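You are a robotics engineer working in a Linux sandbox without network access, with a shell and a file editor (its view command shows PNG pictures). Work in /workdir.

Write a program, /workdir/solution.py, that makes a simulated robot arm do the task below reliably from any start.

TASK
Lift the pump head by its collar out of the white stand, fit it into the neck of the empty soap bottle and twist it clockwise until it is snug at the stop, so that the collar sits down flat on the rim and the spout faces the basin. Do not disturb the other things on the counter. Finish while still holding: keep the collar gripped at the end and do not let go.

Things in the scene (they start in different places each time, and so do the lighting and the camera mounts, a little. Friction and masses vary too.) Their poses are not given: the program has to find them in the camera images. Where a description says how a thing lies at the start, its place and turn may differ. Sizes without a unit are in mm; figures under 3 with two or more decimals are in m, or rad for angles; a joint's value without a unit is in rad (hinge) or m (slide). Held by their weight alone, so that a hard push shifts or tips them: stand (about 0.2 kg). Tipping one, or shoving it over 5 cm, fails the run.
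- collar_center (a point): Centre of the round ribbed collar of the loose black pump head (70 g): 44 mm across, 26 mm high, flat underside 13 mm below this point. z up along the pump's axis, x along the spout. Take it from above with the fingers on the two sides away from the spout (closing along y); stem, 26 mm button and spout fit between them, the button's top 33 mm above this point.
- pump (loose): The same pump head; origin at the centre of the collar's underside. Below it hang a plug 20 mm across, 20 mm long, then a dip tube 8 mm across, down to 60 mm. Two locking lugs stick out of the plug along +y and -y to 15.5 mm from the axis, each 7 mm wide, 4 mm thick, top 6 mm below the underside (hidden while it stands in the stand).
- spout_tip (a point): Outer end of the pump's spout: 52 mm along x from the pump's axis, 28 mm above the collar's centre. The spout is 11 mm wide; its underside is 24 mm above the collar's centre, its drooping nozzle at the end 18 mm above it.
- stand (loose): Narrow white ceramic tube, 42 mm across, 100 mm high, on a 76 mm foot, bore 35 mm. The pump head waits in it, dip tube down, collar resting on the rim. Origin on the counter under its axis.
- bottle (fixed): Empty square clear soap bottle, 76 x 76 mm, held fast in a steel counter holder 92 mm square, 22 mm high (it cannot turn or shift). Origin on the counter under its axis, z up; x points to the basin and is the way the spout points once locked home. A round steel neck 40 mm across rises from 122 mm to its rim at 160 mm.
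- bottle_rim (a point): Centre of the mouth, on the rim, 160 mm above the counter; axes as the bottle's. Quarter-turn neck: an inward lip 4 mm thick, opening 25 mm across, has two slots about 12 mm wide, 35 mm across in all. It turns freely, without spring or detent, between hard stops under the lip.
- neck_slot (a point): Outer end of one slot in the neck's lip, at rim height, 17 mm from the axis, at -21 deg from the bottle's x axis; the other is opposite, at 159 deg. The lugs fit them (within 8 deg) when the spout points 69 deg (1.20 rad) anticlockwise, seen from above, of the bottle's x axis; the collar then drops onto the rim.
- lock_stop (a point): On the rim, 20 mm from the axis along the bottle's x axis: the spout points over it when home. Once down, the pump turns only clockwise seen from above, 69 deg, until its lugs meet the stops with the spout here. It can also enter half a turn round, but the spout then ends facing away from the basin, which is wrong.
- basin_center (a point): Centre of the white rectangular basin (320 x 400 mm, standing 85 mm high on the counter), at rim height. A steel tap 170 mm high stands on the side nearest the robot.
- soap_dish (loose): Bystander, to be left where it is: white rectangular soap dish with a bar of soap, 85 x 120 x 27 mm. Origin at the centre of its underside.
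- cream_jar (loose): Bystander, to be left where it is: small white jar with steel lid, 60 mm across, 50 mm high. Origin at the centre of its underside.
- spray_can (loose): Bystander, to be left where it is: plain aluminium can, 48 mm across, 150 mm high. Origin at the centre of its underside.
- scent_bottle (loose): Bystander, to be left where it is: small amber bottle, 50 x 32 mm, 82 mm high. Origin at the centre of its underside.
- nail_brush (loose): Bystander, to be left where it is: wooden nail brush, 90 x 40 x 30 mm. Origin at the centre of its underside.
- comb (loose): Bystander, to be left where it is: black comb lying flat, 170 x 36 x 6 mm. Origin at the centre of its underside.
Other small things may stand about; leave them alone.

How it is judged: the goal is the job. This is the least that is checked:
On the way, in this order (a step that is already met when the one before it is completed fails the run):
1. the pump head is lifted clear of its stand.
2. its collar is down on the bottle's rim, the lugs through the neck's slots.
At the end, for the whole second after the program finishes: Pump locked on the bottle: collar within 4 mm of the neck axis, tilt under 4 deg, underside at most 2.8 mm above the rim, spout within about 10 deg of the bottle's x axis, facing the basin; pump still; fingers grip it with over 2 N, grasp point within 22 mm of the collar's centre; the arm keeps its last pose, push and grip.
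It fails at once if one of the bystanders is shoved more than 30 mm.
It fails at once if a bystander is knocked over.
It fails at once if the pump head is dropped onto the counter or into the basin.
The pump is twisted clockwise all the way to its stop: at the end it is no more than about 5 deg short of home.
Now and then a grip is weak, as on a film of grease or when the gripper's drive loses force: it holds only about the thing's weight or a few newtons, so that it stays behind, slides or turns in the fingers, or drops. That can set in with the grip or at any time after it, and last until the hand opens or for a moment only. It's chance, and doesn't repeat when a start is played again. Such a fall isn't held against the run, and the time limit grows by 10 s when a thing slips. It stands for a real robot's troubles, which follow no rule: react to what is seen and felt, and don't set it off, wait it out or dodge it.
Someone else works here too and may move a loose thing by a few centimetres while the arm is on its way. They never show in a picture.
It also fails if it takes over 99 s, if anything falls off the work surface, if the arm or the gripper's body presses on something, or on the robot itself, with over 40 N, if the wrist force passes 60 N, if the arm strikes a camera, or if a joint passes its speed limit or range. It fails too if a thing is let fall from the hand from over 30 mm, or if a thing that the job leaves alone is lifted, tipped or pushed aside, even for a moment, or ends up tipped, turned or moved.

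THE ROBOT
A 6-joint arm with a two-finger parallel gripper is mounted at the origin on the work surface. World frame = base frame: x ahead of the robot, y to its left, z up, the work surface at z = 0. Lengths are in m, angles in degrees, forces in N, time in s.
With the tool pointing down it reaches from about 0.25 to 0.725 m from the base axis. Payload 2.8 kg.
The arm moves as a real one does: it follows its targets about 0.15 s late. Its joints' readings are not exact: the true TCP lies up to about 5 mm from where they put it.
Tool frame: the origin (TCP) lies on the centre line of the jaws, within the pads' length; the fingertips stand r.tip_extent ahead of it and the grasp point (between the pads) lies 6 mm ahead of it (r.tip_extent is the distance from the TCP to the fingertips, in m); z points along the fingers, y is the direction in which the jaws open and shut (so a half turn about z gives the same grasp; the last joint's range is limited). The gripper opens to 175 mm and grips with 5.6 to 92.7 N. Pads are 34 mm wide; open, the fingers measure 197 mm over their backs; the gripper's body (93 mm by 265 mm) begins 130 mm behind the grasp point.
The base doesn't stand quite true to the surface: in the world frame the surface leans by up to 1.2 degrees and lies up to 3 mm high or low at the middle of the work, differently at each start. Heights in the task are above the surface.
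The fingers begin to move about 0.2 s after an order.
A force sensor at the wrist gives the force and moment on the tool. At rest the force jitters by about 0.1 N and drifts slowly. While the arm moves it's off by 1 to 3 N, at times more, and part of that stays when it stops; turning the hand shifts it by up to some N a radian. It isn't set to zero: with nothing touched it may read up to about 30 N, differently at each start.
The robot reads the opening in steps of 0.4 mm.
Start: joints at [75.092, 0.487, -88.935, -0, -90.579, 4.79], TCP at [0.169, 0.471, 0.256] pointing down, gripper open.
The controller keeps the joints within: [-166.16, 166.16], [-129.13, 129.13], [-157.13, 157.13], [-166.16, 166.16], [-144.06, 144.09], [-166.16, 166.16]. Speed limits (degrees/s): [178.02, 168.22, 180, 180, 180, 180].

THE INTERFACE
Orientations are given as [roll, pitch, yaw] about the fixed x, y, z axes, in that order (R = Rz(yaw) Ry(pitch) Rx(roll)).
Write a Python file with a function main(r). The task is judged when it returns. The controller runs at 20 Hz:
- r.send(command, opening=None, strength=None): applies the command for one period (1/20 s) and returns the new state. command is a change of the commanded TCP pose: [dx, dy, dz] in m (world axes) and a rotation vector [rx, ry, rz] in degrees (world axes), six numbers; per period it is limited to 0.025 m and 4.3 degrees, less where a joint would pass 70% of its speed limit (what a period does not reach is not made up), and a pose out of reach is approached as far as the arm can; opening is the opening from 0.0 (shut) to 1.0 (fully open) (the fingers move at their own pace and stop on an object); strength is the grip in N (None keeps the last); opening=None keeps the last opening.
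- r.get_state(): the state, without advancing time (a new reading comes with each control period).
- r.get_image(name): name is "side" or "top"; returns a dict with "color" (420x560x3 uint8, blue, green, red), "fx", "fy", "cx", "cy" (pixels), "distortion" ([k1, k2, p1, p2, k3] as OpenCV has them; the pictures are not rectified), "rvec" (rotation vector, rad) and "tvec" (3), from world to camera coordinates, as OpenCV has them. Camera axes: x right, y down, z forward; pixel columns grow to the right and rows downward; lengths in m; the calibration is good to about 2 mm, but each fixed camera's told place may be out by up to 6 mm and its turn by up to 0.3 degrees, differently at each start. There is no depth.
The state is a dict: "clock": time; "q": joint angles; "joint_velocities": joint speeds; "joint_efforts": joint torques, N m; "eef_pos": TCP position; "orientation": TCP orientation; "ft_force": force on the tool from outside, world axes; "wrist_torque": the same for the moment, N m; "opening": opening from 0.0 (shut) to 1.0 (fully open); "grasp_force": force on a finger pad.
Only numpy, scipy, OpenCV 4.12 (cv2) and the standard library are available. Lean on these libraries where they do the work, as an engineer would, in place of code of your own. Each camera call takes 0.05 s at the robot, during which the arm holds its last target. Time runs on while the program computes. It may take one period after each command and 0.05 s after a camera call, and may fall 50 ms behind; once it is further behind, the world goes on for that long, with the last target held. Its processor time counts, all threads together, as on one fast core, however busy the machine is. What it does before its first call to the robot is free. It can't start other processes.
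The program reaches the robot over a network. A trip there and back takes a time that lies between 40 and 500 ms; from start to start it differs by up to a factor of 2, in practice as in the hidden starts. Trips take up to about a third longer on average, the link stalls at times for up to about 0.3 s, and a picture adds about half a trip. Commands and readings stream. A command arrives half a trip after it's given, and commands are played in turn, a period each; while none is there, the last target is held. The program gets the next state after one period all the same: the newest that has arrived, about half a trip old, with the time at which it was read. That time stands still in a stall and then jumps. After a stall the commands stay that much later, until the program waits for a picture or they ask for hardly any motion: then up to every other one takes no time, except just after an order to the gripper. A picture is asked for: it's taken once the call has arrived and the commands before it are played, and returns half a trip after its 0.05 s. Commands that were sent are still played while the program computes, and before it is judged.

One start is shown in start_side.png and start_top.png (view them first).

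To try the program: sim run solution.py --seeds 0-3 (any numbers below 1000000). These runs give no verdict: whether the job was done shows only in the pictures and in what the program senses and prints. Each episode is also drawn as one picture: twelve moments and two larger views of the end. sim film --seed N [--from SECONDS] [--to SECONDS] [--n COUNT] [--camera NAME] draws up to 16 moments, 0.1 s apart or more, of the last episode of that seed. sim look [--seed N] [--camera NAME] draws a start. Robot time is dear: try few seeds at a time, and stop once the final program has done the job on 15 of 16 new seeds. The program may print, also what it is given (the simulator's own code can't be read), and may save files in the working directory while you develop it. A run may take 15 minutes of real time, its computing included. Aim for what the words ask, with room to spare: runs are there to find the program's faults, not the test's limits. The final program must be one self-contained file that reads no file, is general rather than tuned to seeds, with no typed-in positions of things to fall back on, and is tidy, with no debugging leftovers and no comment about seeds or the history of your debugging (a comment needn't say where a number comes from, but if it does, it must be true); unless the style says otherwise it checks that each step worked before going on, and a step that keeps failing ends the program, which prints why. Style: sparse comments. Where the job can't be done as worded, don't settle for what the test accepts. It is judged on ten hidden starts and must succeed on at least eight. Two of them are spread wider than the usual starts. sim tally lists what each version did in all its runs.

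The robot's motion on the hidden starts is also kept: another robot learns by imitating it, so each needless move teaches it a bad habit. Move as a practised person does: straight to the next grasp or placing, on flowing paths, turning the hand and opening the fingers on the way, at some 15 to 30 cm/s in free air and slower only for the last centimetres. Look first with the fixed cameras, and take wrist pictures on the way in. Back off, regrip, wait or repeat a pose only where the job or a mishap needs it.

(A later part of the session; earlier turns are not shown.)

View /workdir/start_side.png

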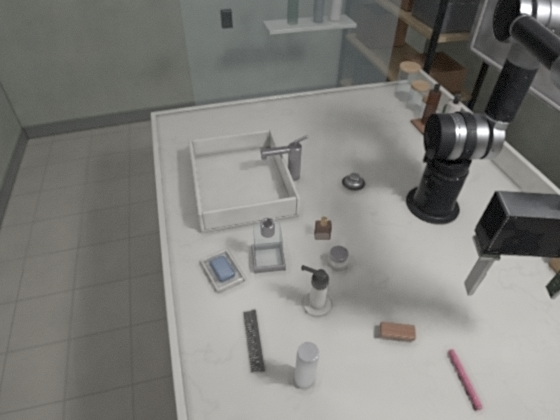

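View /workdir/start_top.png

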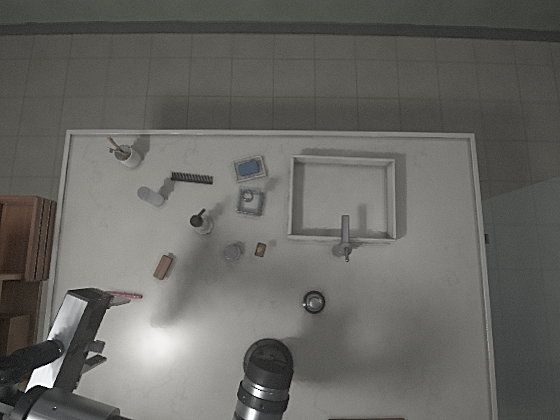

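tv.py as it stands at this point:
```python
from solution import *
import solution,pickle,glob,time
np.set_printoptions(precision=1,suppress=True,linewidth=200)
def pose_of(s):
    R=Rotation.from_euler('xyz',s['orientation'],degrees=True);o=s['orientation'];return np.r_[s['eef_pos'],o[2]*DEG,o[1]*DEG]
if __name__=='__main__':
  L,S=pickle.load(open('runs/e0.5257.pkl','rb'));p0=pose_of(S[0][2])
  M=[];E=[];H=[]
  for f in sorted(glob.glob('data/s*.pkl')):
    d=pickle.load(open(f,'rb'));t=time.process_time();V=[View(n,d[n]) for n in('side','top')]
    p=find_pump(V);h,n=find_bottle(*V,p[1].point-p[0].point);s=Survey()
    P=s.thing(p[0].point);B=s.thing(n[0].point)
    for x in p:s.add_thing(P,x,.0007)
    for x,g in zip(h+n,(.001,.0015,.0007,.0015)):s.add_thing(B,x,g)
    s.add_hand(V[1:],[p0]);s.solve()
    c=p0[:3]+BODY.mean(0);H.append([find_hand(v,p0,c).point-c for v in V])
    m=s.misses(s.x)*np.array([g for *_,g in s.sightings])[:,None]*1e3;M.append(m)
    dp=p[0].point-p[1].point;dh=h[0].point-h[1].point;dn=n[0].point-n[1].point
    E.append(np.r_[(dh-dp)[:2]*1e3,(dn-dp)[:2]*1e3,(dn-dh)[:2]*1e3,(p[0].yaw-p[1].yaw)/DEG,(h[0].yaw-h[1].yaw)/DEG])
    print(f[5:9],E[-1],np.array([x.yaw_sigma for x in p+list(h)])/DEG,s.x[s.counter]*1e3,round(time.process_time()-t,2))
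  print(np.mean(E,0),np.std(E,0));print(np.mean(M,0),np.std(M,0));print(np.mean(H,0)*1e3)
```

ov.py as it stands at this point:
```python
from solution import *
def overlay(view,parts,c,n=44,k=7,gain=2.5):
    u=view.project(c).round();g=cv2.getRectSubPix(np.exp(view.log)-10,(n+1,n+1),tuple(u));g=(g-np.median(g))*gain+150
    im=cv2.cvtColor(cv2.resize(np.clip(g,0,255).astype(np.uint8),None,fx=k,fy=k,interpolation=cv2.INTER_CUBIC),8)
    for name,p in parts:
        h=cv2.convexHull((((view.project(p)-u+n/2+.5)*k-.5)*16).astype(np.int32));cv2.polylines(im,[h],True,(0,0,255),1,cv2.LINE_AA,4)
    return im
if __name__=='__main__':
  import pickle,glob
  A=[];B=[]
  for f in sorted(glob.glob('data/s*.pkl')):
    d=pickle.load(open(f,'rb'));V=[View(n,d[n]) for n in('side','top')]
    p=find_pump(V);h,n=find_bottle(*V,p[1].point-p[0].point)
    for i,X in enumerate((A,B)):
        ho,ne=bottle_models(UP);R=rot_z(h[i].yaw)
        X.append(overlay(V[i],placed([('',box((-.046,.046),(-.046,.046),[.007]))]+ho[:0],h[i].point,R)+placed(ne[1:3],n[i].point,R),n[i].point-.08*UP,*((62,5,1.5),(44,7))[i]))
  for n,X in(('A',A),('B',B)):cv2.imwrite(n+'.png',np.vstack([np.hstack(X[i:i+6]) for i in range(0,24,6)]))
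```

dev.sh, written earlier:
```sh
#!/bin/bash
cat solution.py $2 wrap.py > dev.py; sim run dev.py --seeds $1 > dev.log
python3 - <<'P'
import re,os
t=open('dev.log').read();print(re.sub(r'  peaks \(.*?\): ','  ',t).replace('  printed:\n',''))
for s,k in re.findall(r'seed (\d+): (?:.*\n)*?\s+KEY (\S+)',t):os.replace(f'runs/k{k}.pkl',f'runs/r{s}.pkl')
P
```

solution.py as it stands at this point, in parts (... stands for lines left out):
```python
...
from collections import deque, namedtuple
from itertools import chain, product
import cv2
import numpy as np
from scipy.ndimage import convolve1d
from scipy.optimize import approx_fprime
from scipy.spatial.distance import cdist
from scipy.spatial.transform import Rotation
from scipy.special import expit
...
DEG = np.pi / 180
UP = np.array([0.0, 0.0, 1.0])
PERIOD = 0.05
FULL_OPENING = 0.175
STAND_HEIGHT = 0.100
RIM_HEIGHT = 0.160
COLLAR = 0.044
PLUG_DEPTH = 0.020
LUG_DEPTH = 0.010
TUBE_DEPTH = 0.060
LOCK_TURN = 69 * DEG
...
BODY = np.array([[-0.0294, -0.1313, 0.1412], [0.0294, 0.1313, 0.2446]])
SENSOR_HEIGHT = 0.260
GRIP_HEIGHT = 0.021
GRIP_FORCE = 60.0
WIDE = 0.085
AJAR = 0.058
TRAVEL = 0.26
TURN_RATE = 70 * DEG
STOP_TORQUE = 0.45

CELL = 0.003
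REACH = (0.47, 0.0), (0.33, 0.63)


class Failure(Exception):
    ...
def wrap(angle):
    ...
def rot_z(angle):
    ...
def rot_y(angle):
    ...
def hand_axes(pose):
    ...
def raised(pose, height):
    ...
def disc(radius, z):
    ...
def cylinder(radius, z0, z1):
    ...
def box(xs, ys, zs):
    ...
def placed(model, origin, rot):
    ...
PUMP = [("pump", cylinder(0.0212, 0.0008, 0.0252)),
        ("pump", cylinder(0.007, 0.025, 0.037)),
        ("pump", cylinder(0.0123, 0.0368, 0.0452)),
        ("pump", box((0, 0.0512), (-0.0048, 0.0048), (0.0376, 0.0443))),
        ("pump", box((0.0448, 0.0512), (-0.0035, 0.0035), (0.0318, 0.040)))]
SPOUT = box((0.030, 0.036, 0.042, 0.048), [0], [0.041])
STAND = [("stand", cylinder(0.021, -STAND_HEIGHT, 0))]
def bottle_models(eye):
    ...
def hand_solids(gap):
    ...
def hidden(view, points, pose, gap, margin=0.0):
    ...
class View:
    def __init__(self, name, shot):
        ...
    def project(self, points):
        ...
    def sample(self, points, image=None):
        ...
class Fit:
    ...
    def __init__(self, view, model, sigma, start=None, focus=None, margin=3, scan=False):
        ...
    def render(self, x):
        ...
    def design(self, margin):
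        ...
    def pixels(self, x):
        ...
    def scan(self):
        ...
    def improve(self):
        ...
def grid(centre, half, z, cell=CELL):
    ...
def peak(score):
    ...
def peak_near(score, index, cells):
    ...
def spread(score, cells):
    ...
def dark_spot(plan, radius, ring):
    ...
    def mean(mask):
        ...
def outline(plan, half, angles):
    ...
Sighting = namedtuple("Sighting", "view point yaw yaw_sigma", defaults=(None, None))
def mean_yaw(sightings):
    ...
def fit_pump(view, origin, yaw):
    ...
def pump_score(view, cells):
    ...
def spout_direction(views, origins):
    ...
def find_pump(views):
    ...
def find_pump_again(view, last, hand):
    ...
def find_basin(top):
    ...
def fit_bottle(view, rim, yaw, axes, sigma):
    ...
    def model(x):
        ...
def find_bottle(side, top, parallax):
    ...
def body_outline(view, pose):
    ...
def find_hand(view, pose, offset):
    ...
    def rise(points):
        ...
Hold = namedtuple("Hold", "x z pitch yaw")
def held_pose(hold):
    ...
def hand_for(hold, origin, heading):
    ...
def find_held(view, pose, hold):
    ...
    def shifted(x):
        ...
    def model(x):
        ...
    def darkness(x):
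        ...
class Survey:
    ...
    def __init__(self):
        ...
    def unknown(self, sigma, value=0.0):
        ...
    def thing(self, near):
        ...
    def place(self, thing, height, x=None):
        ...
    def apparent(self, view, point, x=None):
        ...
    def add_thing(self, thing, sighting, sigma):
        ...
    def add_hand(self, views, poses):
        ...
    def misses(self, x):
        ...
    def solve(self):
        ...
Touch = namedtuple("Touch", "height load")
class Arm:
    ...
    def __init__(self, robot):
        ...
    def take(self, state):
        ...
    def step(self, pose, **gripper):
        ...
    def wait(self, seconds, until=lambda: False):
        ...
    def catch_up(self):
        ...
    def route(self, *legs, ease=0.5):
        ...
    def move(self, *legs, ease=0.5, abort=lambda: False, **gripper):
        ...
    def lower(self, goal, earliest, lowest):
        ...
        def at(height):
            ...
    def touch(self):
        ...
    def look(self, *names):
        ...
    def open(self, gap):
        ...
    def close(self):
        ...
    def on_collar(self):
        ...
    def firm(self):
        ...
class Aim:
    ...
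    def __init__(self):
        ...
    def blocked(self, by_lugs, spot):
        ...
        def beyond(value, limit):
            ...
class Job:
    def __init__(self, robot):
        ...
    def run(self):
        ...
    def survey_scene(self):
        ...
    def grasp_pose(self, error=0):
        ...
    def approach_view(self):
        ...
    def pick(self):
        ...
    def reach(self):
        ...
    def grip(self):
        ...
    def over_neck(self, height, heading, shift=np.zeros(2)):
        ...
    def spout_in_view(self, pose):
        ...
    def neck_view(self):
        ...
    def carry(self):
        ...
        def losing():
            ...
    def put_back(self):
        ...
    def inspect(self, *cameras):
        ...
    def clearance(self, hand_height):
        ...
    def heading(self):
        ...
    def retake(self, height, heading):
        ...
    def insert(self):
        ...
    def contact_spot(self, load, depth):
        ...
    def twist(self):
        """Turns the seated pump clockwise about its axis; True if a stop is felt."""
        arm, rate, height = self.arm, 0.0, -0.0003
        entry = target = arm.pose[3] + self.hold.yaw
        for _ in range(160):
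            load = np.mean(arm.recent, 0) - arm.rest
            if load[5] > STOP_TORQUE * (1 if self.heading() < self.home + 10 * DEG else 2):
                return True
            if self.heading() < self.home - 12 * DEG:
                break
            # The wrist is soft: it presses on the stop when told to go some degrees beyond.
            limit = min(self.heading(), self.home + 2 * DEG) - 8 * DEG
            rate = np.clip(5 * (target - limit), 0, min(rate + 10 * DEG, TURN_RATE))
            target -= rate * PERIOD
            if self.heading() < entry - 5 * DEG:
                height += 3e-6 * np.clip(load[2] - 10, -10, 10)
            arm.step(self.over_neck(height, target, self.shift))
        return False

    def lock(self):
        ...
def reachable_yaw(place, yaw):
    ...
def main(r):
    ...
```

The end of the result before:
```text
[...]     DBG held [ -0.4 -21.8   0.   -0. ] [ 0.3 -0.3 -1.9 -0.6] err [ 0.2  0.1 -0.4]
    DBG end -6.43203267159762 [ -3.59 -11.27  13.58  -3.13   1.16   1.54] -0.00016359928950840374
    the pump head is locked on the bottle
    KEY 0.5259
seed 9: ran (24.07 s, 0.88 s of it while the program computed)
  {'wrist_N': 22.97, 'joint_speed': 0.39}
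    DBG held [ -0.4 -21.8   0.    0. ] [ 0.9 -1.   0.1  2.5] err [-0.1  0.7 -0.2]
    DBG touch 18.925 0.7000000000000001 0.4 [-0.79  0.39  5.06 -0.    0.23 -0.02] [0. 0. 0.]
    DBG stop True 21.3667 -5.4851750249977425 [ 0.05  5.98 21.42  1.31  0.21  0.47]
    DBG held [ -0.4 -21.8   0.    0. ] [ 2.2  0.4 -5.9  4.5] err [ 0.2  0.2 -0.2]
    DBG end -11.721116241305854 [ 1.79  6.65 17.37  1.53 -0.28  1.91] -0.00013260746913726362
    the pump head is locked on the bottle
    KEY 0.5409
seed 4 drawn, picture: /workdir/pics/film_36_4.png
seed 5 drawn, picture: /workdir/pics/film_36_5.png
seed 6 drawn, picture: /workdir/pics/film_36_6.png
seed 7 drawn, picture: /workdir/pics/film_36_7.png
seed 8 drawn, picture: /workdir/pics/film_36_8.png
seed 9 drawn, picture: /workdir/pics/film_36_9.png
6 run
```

```bash
cd /workdir; cat > t9.py <<'E'
from tv import *
from ov import overlay
import sys
ims=[]
for sd in sys.argv[1:]:
    D=pickle.load(open(f'runs/r{sd}.pkl','rb'));Lk=D['looks']
    V=[View(n,d) for n,d,_ in Lk[0]];p=find_pump(V);h,n=find_bottle(*V,p[1].point-p[0].point);home=mean_yaw(h)
    v=View(*Lk[-1][0][:2]);st=Lk[-1][0][2]
    F=Fit(v,lambda x:placed([('neck',cylinder(.02,-.038,0))]+PUMP,n[0].point+[x[0],x[1],0],rot_z(home+x[2])),(.003,.003,.2),focus=['pump'],margin=2)
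    print(sd,'home',np.array([h[0].yaw,h[1].yaw])/DEG,'pump0',np.array([p[0].yaw,p[1].yaw])/DEG,'final xy,yaw',F.x*[1e3,1e3,57.3],F.deviation[2]*57.3,'hand',st['orientation'][2]-home/DEG)
    b=np.mean([s['wrist_torque'][2] for c,k,s in D['log'][-90:-70]]);y0=Lk[0][0][2]['orientation'][2]
    print('   ',' '.join('%.1f/%.1f:%.2f'%(c[5]+y0-home/DEG,s['orientation'][2]-home/DEG,s['wrist_torque'][2]-b) for c,k,s in D['log'][-17::2]))
    ims.append(overlay(v,placed(PUMP[::3],n[0].point,rot_z(home)),n[0].point+.02*UP,48,8,1.3))
while len(ims)%4:ims.append(ims[0]*0)
cv2.imwrite('A.png',np.vstack([np.hstack(ims[i:i+4]) for i in range(0,len(ims),4)]))
E
python3 t9.py 1 2 4 5 6 7 8 9
```

View /workdir/A.png

```text
1 home [-88.7 -88.9] pump0 [-36.5 -36.9] final xy,yaw [-0.2  0.6 -2.2] 2.441583882158782 hand -2.3781850914848803
    -0.8/28.3:0.14 -1.4/21.3:0.15 -1.6/19.5:0.16 -1.8/8.4:0.15 -1.9/4.8:0.18 -1.9/1.7:0.22 -2.2/0.5:0.25 -2.5/-0.7:0.31 -2.5/-1.1:0.36
2 home [-106.1 -105.4] pump0 [-21.9 -23. ] final xy,yaw [-0.1 -0.8 -4.8] 0.8418968895011973 hand -5.696776622039735
    -2.2/0.1:0.12 -3.0/-0.7:0.12 -3.8/-1.3:0.14 -4.5/-1.6:0.16 -5.0/-1.8:0.18 -5.3/-1.9:0.20 -5.6/-2.4:0.27 -5.8/-3.2:0.39 -5.8/-3.6:0.47
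4 home [-103.6 -104.7] pump0 [50.6 49.9] final xy,yaw [ 0.6  0.5 -6. ] 0.7224615178262817 hand -6.013958370593102
    -2.2/38.1:0.11 -3.9/31.7:0.11 -4.8/24.7:0.13 -5.3/17.7:0.12 -5.6/11.9:0.13 -5.8/4.7:0.14 -5.9/0.4:0.44 -6.3/-2.1:1.03 -6.3/-3.6:1.37
5 home [-106.7 -105.4] pump0 [39.  37.2] final xy,yaw [ 0.2 -0.6 -6.2] 0.7956575212474104 hand -7.525576867326976
    -4.8/29.9:-0.21 -5.3/23.5:-0.23 -5.6/16.5:-0.24 -5.8/11.9:-0.27 -5.9/4.7:-0.16 -5.9/-0.1:0.06 -7.2/-1.8:0.46 -7.9/-3.9:0.95 -7.9/-4.7:1.07
6 home [-95.4 -96. ] pump0 [28.6 30.2] final xy,yaw [ 1.6  0.1 -6. ] 0.8909961091875648 hand -6.499722275813895
    -2.2/34.0:0.13 -3.9/27.0:0.16 -4.8/21.2:0.20 -5.3/16.6:0.21 -5.6/6.6:0.27 -5.8/3.1:0.34 -6.0/-1.5:0.44 -6.7/-2.9:0.68 -6.7/-4.3:0.92
7 home [-82.  -81.8] pump0 [-11.9 -11.3] final xy,yaw [-1.   1.4 -6.7] 0.8997695437922659 hand -10.116263887091009
    -5.1/20.6:0.06 -5.5/10.7:0.07 -5.7/5.6:0.05 -5.8/1.6:0.09 -6.6/-1.5:0.18 -8.2/-3.8:0.39 -9.8/-4.3:0.45 -10.4/-5.2:0.59 -10.4/-5.4:0.61
8 home [-91.1 -91.5] pump0 [28.8 28.3] final xy,yaw [ 0.6  0.9 -6.4] 0.933735981930251 hand -6.430631949994023
    -3.9/38.1:0.10 -4.8/30.0:0.11 -5.3/22.4:0.10 -5.6/15.4:0.10 -5.8/10.2:0.23 -5.9/3.9:0.29 -6.0/-0.9:0.45 -6.6/-2.8:0.92 -6.6/-4.2:1.22
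9 home [-74.  -74.5] pump0 [48.4 48.4] final xy,yaw [-1.4  1.3 -4.6] 3.4485906905240484 hand -11.72931996571981
    -5.8/3.9:0.00 -6.0/0.5:0.03 -7.0/-1.0:0.09 -7.9/-3.5:0.21 -9.5/-4.3:0.33 -10.8/-5.0:0.41 -11.8/-5.3:0.45 -12.2/-5.6:0.48 -12.2/-5.7:0.54
```

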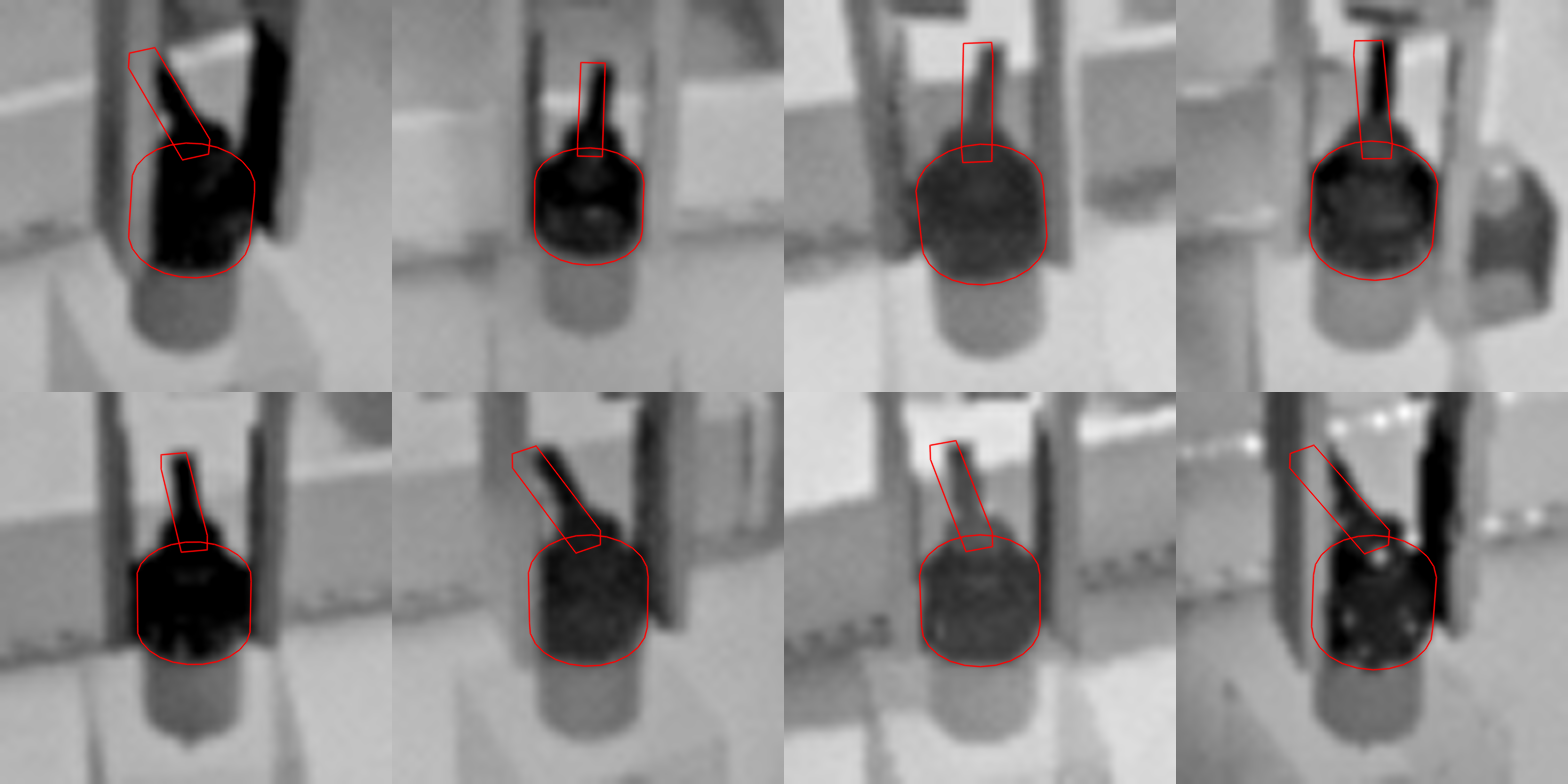

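```bash
cd /workdir; python3 - <<'E'
s=open('solution.py').read()
def rep(a,b):
    global s
    assert a in s,a
    s=s.replace(a,b)
rep("STOP_TORQUE = 0.45","STOP_TORQUE = 0.38")
rep('''            if load[5] > STOP_TORQUE * (1 if self.heading() < self.home + 10 * DEG else 2):
                return True''','''            if load[5] > STOP_TORQUE * (1 if self.heading() < self.home + 1 * DEG else 2.5):
                arm.move((self.over_neck(height, max(target, self.heading() - 0.5 * DEG), self.shift), 0.05), ease=0.2)
                return True''')
rep("self.home + 2 * DEG) - 8 * DEG","self.home + 2 * DEG) - 4.5 * DEG")
open('solution.py','w').write(s)
E
./dev.sh 10-17 | grep -v drawn;python3 t9.py 10 11 12 13 14 15 16 17
```

```text
seed 10: ran (22.27 s, 0.91 s of it while the program computed)
  {'wrist_N': 14.07, 'joint_speed': 0.39}
    DBG held [ -0.2 -21.5   0.   -0. ] [-0.4  1.5  0.8  0.4] err [ 0.   0.4 -0.1]
    DBG touch 17.0667 0.55 -0.9 [-0.85  0.04  5.17 -0.05  0.29 -0.  ] [0. 0. 0.]
    DBG stop True 19.9 -5.7834678777597395 [-1.52 -6.34 11.97 -1.26  0.71  0.98]
    DBG held [ -0.2 -21.5   0.   -0. ] [-2.4  3.9 -0.  -1.4] err [ 0.1  0.5 -0.7]
    DBG end -4.589822893669853 [ 1.81 -4.81 10.46 -0.88 -0.24  0.46] -2.194570713850985e-05
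    the pump head is locked on the bottle
    KEY 0.5329
seed 11: ran (58.28 s, 1.14 s of it while the program computed)
  {'wrist_N': 36.51, 'joint_speed': 0.39}
    no sure hold on the pump head: taking it again
    DBG held [  0.2 -21.4   0.    0. ] [ 1.5  0.5 -1.   2.5] err [0.7 0.1 0.3]
    DBG touch 21.9417 0.7000000000000001 1.7 [-1.57  0.1   7.63 -0.13  0.41 -0.02] [0. 0. 0.]
    DBG stop True 25.3 -6.375142778302175 [ 4.27  7.18  6.52  2.1  -1.32  0.63]
    DBG held [  0.2 -21.4   0.    0. ] [-3.8  8.2 -5.7  0.7] err [ 0.5 -0.  -0.5]
    the pump head has shifted in the fingers
    DBG end -5.102068927351133 [ 2.67  6.43  7.64  1.83 -0.93  0.43] 0.008445219058212966
    the lugs are not under the lip
    DBG touch 29.875 0.7000000000000001 9.7 [-0.76  0.73  4.6   0.25  0.29 -0.01] [0. 0. 0.]
    the lugs landed on the lip
    DBG spot [-14.7811968   -2.17843114]
    DBG held [ -3.6 -13.2  -5.7   0.7] None err [ 0.5  0.3 -0.5]
    DBG touch 33.7417 0.7000000000000001 14.6 [-1.39  0.99  2.53  0.32  0.48 -0.01] [-0.0682752   1.92544454 -0.30959232]
    the lugs landed on the lip
    DBG spot [-29.61763278  -9.46535885]
    DBG held [ -3.6 -13.2  -5.7   0.7] None err [ 0.3  0.1 -0.3]
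    DBG touch 36.9833 0.7000000000000001 18.7 [-1.01  1.49  3.13  0.53  0.37 -0.02] [1.45535911 0.34997221 3.42589277]
    the plug landed on the lip
    DBG spot [-32.97980859  12.886068  ]
    DBG held [ -3.6 -13.2  -5.7   0.7] None err [ 0.3  0.2 -0.3]
    DBG touch 42.6167 0.7000000000000001 10.2 [-0.99 -0.27  9.16  0.01  0.42  0.  ] [-1.93675056  0.57938066 -0.77075215]
    the lugs landed on the lip
    DBG spot [-14.27103368  -1.5161101 ]
    DBG touch 45.0083 0.7000000000000001 15.7 [-1.69  1.27  5.68  0.5   0.73 -0.36] [-1.05079155  0.60917593 13.70539395]
    the plug landed on the lip
    DBG spot [-44.56359333   6.06518892]
    DBG touch 47.65 0.7000000000000001 18.1 [-1.24  1.39  7.05  0.37  0.51 -0.02] [ 0.30501835 -1.32791894  2.7880138 ]
    the plug landed on the lip
    DBG spot [-11.97564734 -15.64170512]
    DBG touch 49.85 0.7000000000000001 23.5 [-6.35  3.99  2.58  1.22  1.9   0.  ] [2.05851474 2.11257758 1.58349819]
    the plug landed on the lip
    DBG spot [-10.91289224   7.16765014]
    DBG held [ -3.6 -13.2  -5.7   0.7] None err [ 0.3  0.3 -0.5]
    DBG touch 54.05 0.7000000000000001 18.6 [-1.17  1.56  4.56  0.4   0.5  -0.01] [ 2.05116954 -0.11768769  2.57911094]
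    the plug landed on the lip
    DBG spot [-18.08288863 -28.47485696]
    DBG held [ -3.6 -13.2  -5.7   0.7] None err [ 0.   0.2 -0.1]
    stopped: the pump head does not go into the neck
    KEY 0.5022
seed 12: ran (45.68 s, 1.25 s of it while the program computed)
  {'wrist_N': 26.87, 'joint_speed': 0.39}
    DBG held [ -0.  -21.8   0.    0. ] [-0.7  0.5  0.9  5.4] err [0.5 1.  0.1]
    DBG touch 14.6083 0.55 18.3 [-1.31 -0.1   7.62  0.    0.34  0.  ] [0. 0. 0.]
    the plug landed on the lip
    DBG spot [2.8969317  7.43255548]
    DBG touch 18.6917 0.55 7.9 [-0.89 -1.33  3.95 -0.28  0.25 -0.  ] [-0.89993694 -2.71670373  0.07722399]
    the lugs landed on the lip
    DBG spot [-12.82545604  23.50786234]
    DBG held [ -0.  -21.8   0.    0. ] [ 0.6 -2.6 -0.4  1.1] err [ 0.1 -0.  -0. ]
    DBG touch 22.1333 0.55 8.1 [ 0.38  2.7   4.16  0.78 -0.1   0.01] [ 0.57464051 -3.21722258 -1.81252035]
    the lugs landed on the lip
    DBG spot [-1.27013711 -3.14680929]
    DBG held [ -0.  -21.8   0.    0. ] [ 0.4 -0.4 -2.6  8.6] err [-0.1  0.  -0. ]
    the pump head has shifted in the fingers
    DBG touch 25.625 0.55 7.5 [ 0.37 -0.7   6.75 -0.15 -0.03 -0.01] [-1.47249194 -4.26335209 -2.16341732]
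    the lugs landed on the lip
    DBG spot [-14.18691242  -0.45268023]
    DBG touch 27.4667 0.55 11.0 [-0.09 -1.89  2.53 -0.55  0.1   0.  ] [-2.23004791 -2.7040069   3.72680124]
    the lugs landed on the lip
    DBG spot [-25.37380569 -13.96931434]
    DBG held [  0.3 -22.2  -2.6   8.6] [ 2.3 -2.6 -4.8 -0.6] err [-0.  -0.2  0.3]
    DBG touch 31.1333 0.55 14.3 [-0.5  -1.81  2.44 -0.48  0.24  0.05] [ -0.96772156  -1.37989338 -15.66409024]
    the lugs landed on the lip
    DBG spot [-43.3825356  -15.18644424]
    DBG held [  0.3 -22.2  -2.6   8.6] None err [ 1.1  0.1 -0.7]
    DBG touch 34.45 0.55 18.0 [-1.79  8.2   2.11  2.46  0.55 -0.1 ] [-1.72252734 -0.94461852 11.35381091]
    the plug landed on the lip
    DBG spot [-5.76758781 -4.85102598]
    DBG held [  0.3 -22.2  -2.6   8.6] [ 0.3  0.1 -0.6  1.1] err [-0.  -0.   0.1]
    DBG touch 41.2167 0.55 -1.3 [-2.07  1.66  8.15  0.38  0.55 -0.  ] [-0.66469809 -4.17144056  3.83230187]
    DBG stop True 43.3167 -1.6364518683696183 [-9.66 -6.94 14.96 -1.9   2.73  0.49]
    DBG held [  0.3 -22.2  -2.6   8.6] [ -0.9   1.6  -5.4 -11.3] err [ 0.3 -0.5  0. ]
    the pump head has shifted in the fingers
    DBG end -9.493693587372185 [-5.75 -1.06 14.12 -0.25  1.66  0.25] 0.001260704762438003
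    the pump head is locked on the bottle
    KEY 0.5368
seed 13: ran (59.26 s, 1.29 s of it while the program computed)
  {'wrist_N': 36.26, 'joint_speed': 0.39}
    DBG held [ -0.4 -21.7   0.    0. ] [-1.8  1.4  2.3 -0.5] err [0.5 0.7 0.5]
    DBG touch 16.5333 0.5 1.3 [-1.54 -0.38  9.66 -0.18  0.56 -0.  ] [0. 0. 0.]
    DBG stop True 18.6 -1.4196607694089167 [ 2.97  2.82 16.56  1.17 -0.67  0.8 ]
    DBG held [ -0.4 -21.7   0.    0. ] [-6.6 10.7 -4.6  0.4] err [-0.   0.1  0.1]
    the pump head has shifted in the fingers
    DBG end 0.28074657194657227 [ 1.66  3.79 14.97  1.34 -0.27  0.6 ] 0.011091364695567874
    the lugs are not under the lip
    DBG touch 23.0667 0.5 11.9 [-0.63  0.65  4.01  0.18  0.27 -0.01] [0. 0. 0.]
    the lugs landed on the lip
    DBG spot [-10.68736618 -13.41638934]
    DBG held [ -6.9 -11.1  -4.6   0.4] None err [ 0.5  0.3 -0.2]
    DBG touch 26.2833 0.5 13.4 [-1.96  0.41  3.95  0.13  0.65  0.01] [-0.0682752   1.92544454 -0.30959232]
    the lugs landed on the lip
    DBG spot [-13.90790895 -10.84160687]
    DBG held [ -6.9 -11.1  -4.6   0.4] None err [ 0.5  0.4 -0.2]
    DBG touch 29.5583 0.5 14.7 [-2.36  1.45  4.31  0.46  0.81 -0.09] [1.45535911 0.34997221 3.42589277]
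    the lugs landed on the lip
    DBG spot [-25.07726298  -7.94915602]
    DBG held [ -6.9 -11.1  -4.6   0.4] None err [ 0.2  0.3 -0.1]
    DBG touch 32.95 0.5 15.7 [ 3.72 -0.89  2.52 -0.21 -1.12  0.15] [-1.03807099  0.45453023 -3.33433381]
    the plug landed on the lip
    DBG spot [13.22786509 26.49075819]
    DBG held [ -6.9 -11.1  -4.6   0.4] None err [0.1 0.1 0.1]
    DBG touch 35.4583 0.5 20.8 [-7.06 -1.12  7.64 -0.25  2.21  0.02] [2.05851474 2.11257758 1.58349819]
    the plug landed on the lip
    DBG spot [-14.694577  -2.02896 ]
    DBG touch 37.9417 0.5 24.0 [ 1.98  1.1   4.43  0.38 -0.64 -0.06] [ 2.05116954 -0.11768769  2.57911094]
    the plug landed on the lip
    DBG spot [10.25706932 17.05577135]
    DBG held [ -6.9 -11.1  -4.6   0.4] None err [0.1 0.  0.1]
    DBG touch 41.2417 0.5 24.1 [ 2.18  3.78  3.7   1.15 -0.62 -0.09] [-0.04480468 -1.93001849 -2.2499485 ]
    the plug landed on the lip
    DBG spot [-4.28553105  3.28862138]
    DBG held [ -6.9 -11.1  -4.6   0.4] None err [0.  0.  0.2]
    stopped: the arm does not follow its commands
    KEY 0.5266
seed 14: ran (25.09 s, 0.84 s of it while the program computed)
  {'wrist_N': 24.81, 'joint_speed': 0.39}
    DBG held [ -0.  -21.8   0.   -0. ] [ 0.8 -1.7 -2.6  1.5] err [0.1 1.2 0. ]
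    DBG touch 19.6333 0.75 1.3 [-0.99  0.67  5.8   0.04  0.3  -0.03] [0. 0. 0.]
    DBG stop True 22.4417 -3.218797514509214 [ 0.5   5.85 13.05  1.65 -0.33  0.57]
    DBG held [ -0.  -21.8   0.   -0. ] [-0.5 -0.3 -1.9 -2.1] err [-0.1  0.2 -0.2]
    DBG end -2.86929905868037 [-0.56  3.8  12.63  1.14  0.03  0.39] -0.00015517282525864817
    the pump head is locked on the bottle
    KEY 0.5388
seed 15: ran (24.35 s, 0.85 s of it while the program computed)
  {'wrist_N': 25.37, 'joint_speed': 0.48}
    DBG held [  0.1 -21.5   0.   -0. ] [ 0.3 -1.1 -0.2  1.3] err [0.6 0.7 0.3]
    DBG touch 18.9917 0.65 1.1 [-2.3   0.31  8.69  0.07  0.46 -0.  ] [0. 0. 0.]
    DBG stop True 21.8667 -5.39729288410227 [-2.08 -3.32 14.3  -0.95  0.68  0.8 ]
    DBG held [  0.1 -21.5   0.   -0. ] [ 1.6  0.2 -1.  -3.3] err [ 0.2  0.4 -0.7]
    DBG end -4.149201068557942 [ 0.   -2.68 11.75 -0.75  0.06  0.38] -0.0004223889810422432
    the pump head is locked on the bottle
    KEY 0.5365
seed 16: ran (23.2 s, 0.8 s of it while the program computed)
  {'wrist_N': 25.54, 'joint_speed': 0.39}
    no sure hold on the pump head: taking it again
    DBG held [ -0.1 -21.3   0.   -0. ] [-0.5  0.8  0.6  1.7] err [0.4 0.  0.2]
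    DBG touch 18.375 0.55 0.0 [-1.42  0.19  8.76 -0.06  0.37 -0.01] [0. 0. 0.]
    DBG stop True 20.925 -3.977789099297087 [ 0.37 -6.72 12.43 -1.87 -0.22  0.92]
    DBG held [ -0.1 -21.3   0.   -0. ] None err [ 0.4 -0.2  0. ]
    DBG end -2.7238046603270814 [-1.47 -6.49 13.22 -1.87  0.27  0.39] -0.0002613740703473477
    the pump head is locked on the bottle
    KEY 0.5156
seed 17: ran (28.32 s, 0.83 s of it while the program computed)
  {'wrist_N': 37.62, 'joint_speed': 0.4}
    no sure hold on the pump head: taking it again
    DBG held [  0.  -21.2   0.   -0. ] [-2.2  5.6  3.2  1.6] err [0.1 0.1 0.2]
    the pump head has shifted in the fingers
    DBG touch 17.1583 0.7000000000000001 23.3 [-2.970e+00  7.500e-01  1.209e+01  2.100e-01  6.800e-01  1.000e-02] [0. 0. 0.]
    the plug landed on the lip
    DBG spot [18.71465583  4.55399858]
    DBG touch 22.5917 0.7000000000000001 4.9 [-1.08 -0.83  6.93 -0.22  0.32  0.  ] [-2.34797241 -0.77453679  0.22483764]
    DBG stop True 25.6667 -5.191153145588732 [ 1.37 11.47 10.33  3.4  -0.65  1.01]
    DBG held [ -2.2 -15.6   3.2   1.6] [-2.2  0.5 -5.  -1.4] err [ 0.3 -0.  -0.1]
    DBG end -4.107734641088143 [-3.38  7.91 11.79  2.31  0.81 -0.6 ] -0.00028970855300292087
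    the pump head is locked on the bottle
    KEY 0.5343
8 run

10 home [-82.6 -81.9] pump0 [30.5 28.8] final xy,yaw [-0.1 -0.8 -5.3] 0.7585122488342645 hand -4.583442439769598
    -5.3/-2.1:0.13 -5.9/-2.3:0.14 -6.3/-2.5:0.21 -6.7/-3.2:0.35 -7.3/-4.0:0.54 -6.3/-4.9:0.78 -4.7/-5.4:0.88 -4.5/-5.9:1.00 -4.5/-6.4:1.13
11 home [-104.6 -104.9] pump0 [-58.8 -58.4] final xy,yaw [  4.3  -0.3 -11.6] 1.2400614698411383 hand 70.88960575979152
    70.8/70.9:-0.05 70.8/70.9:-0.03 70.8/70.9:-0.04 70.8/70.9:-0.02 70.8/70.9:-0.04 70.8/70.9:-0.01 70.8/70.9:-0.04 70.8/70.9:-0.03 70.8/70.9:-0.03
12 home [-104.1 -103.6] pump0 [-22.7 -22.5] final xy,yaw [-0.6 -0.3 10.3] 1.5485203134455294 hand -6.80780873660494
    -9.9/11.8:0.13 -10.4/6.0:0.12 -10.7/-1.4:0.32 -10.9/-5.1:1.31 -10.6/-7.3:1.78 -8.4/-9.0:0.40 -6.8/-10.0:0.50 -6.8/-10.4:0.51 -6.8/-10.7:0.54
13 home [-104.6 -106.1] pump0 [28.3 27.3] final xy,yaw [ 4.6 -3.2 -8.8] 1.9382183151148602 hand 66.35410205874757
    69.7/69.6:0.00 69.7/69.6:-0.00 69.7/69.6:0.00 69.7/69.6:-0.00 69.7/69.6:-0.00 69.7/69.6:-0.00 69.7/69.6:-0.00 69.7/69.6:-0.00 69.7/69.6:-0.00
14 home [-79.6 -81.1] pump0 [-24.8 -24.1] final xy,yaw [-0.5  0.6 -4.5] 1.4371206347625514 hand -2.8654772656553575
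    -3.8/-1.2:0.29 -4.7/-1.6:0.33 -5.4/-2.0:0.36 -5.9/-2.2:0.40 -6.3/-2.3:0.39 -5.1/-2.4:0.41 -3.1/-2.6:0.44 -2.8/-3.6:0.66 -2.8/-4.4:0.85
15 home [ -98.5 -100. ] pump0 [-73.4 -72.9] final xy,yaw [-1.   1.7 14.6] 1.3817479862984046 hand -4.144220558080789
    -5.5/-2.0:0.17 -6.0/-2.3:0.18 -6.3/-2.5:0.24 -6.7/-3.0:0.32 -7.1/-3.6:0.45 -6.1/-4.6:0.65 -4.3/-5.2:0.75 -4.1/-5.8:0.84 -4.1/-6.1:0.93
16 home [-81.2 -82.5] pump0 [47.6 46.8] final xy,yaw [ 3.7 -2.4 -4.5] 6.941156238153263 hand -2.7213871928412487
    -3.2/-0.5:0.17 -4.1/-1.4:0.28 -4.9/-1.8:0.34 -5.5/-2.0:0.36 -6.0/-2.3:0.42 -4.9/-2.8:0.59 -3.0/-3.5:0.82 -2.8/-4.3:1.00 -2.8/-4.8:1.13
17 home [-88.4 -88.2] pump0 [30.4 29.3] final xy,yaw [-3.1 -2.1 -5.1] 0.6946675524381668 hand -5.734332954116809
    -7.5/-3.9:0.19 -7.9/-4.0:0.20 -8.2/-4.1:0.23 -8.4/-4.3:0.32 -8.6/-5.0:0.57 -7.6/-5.8:0.80 -5.8/-6.5:0.96 -5.5/-7.1:1.06 -5.5/-7.6:1.12
```

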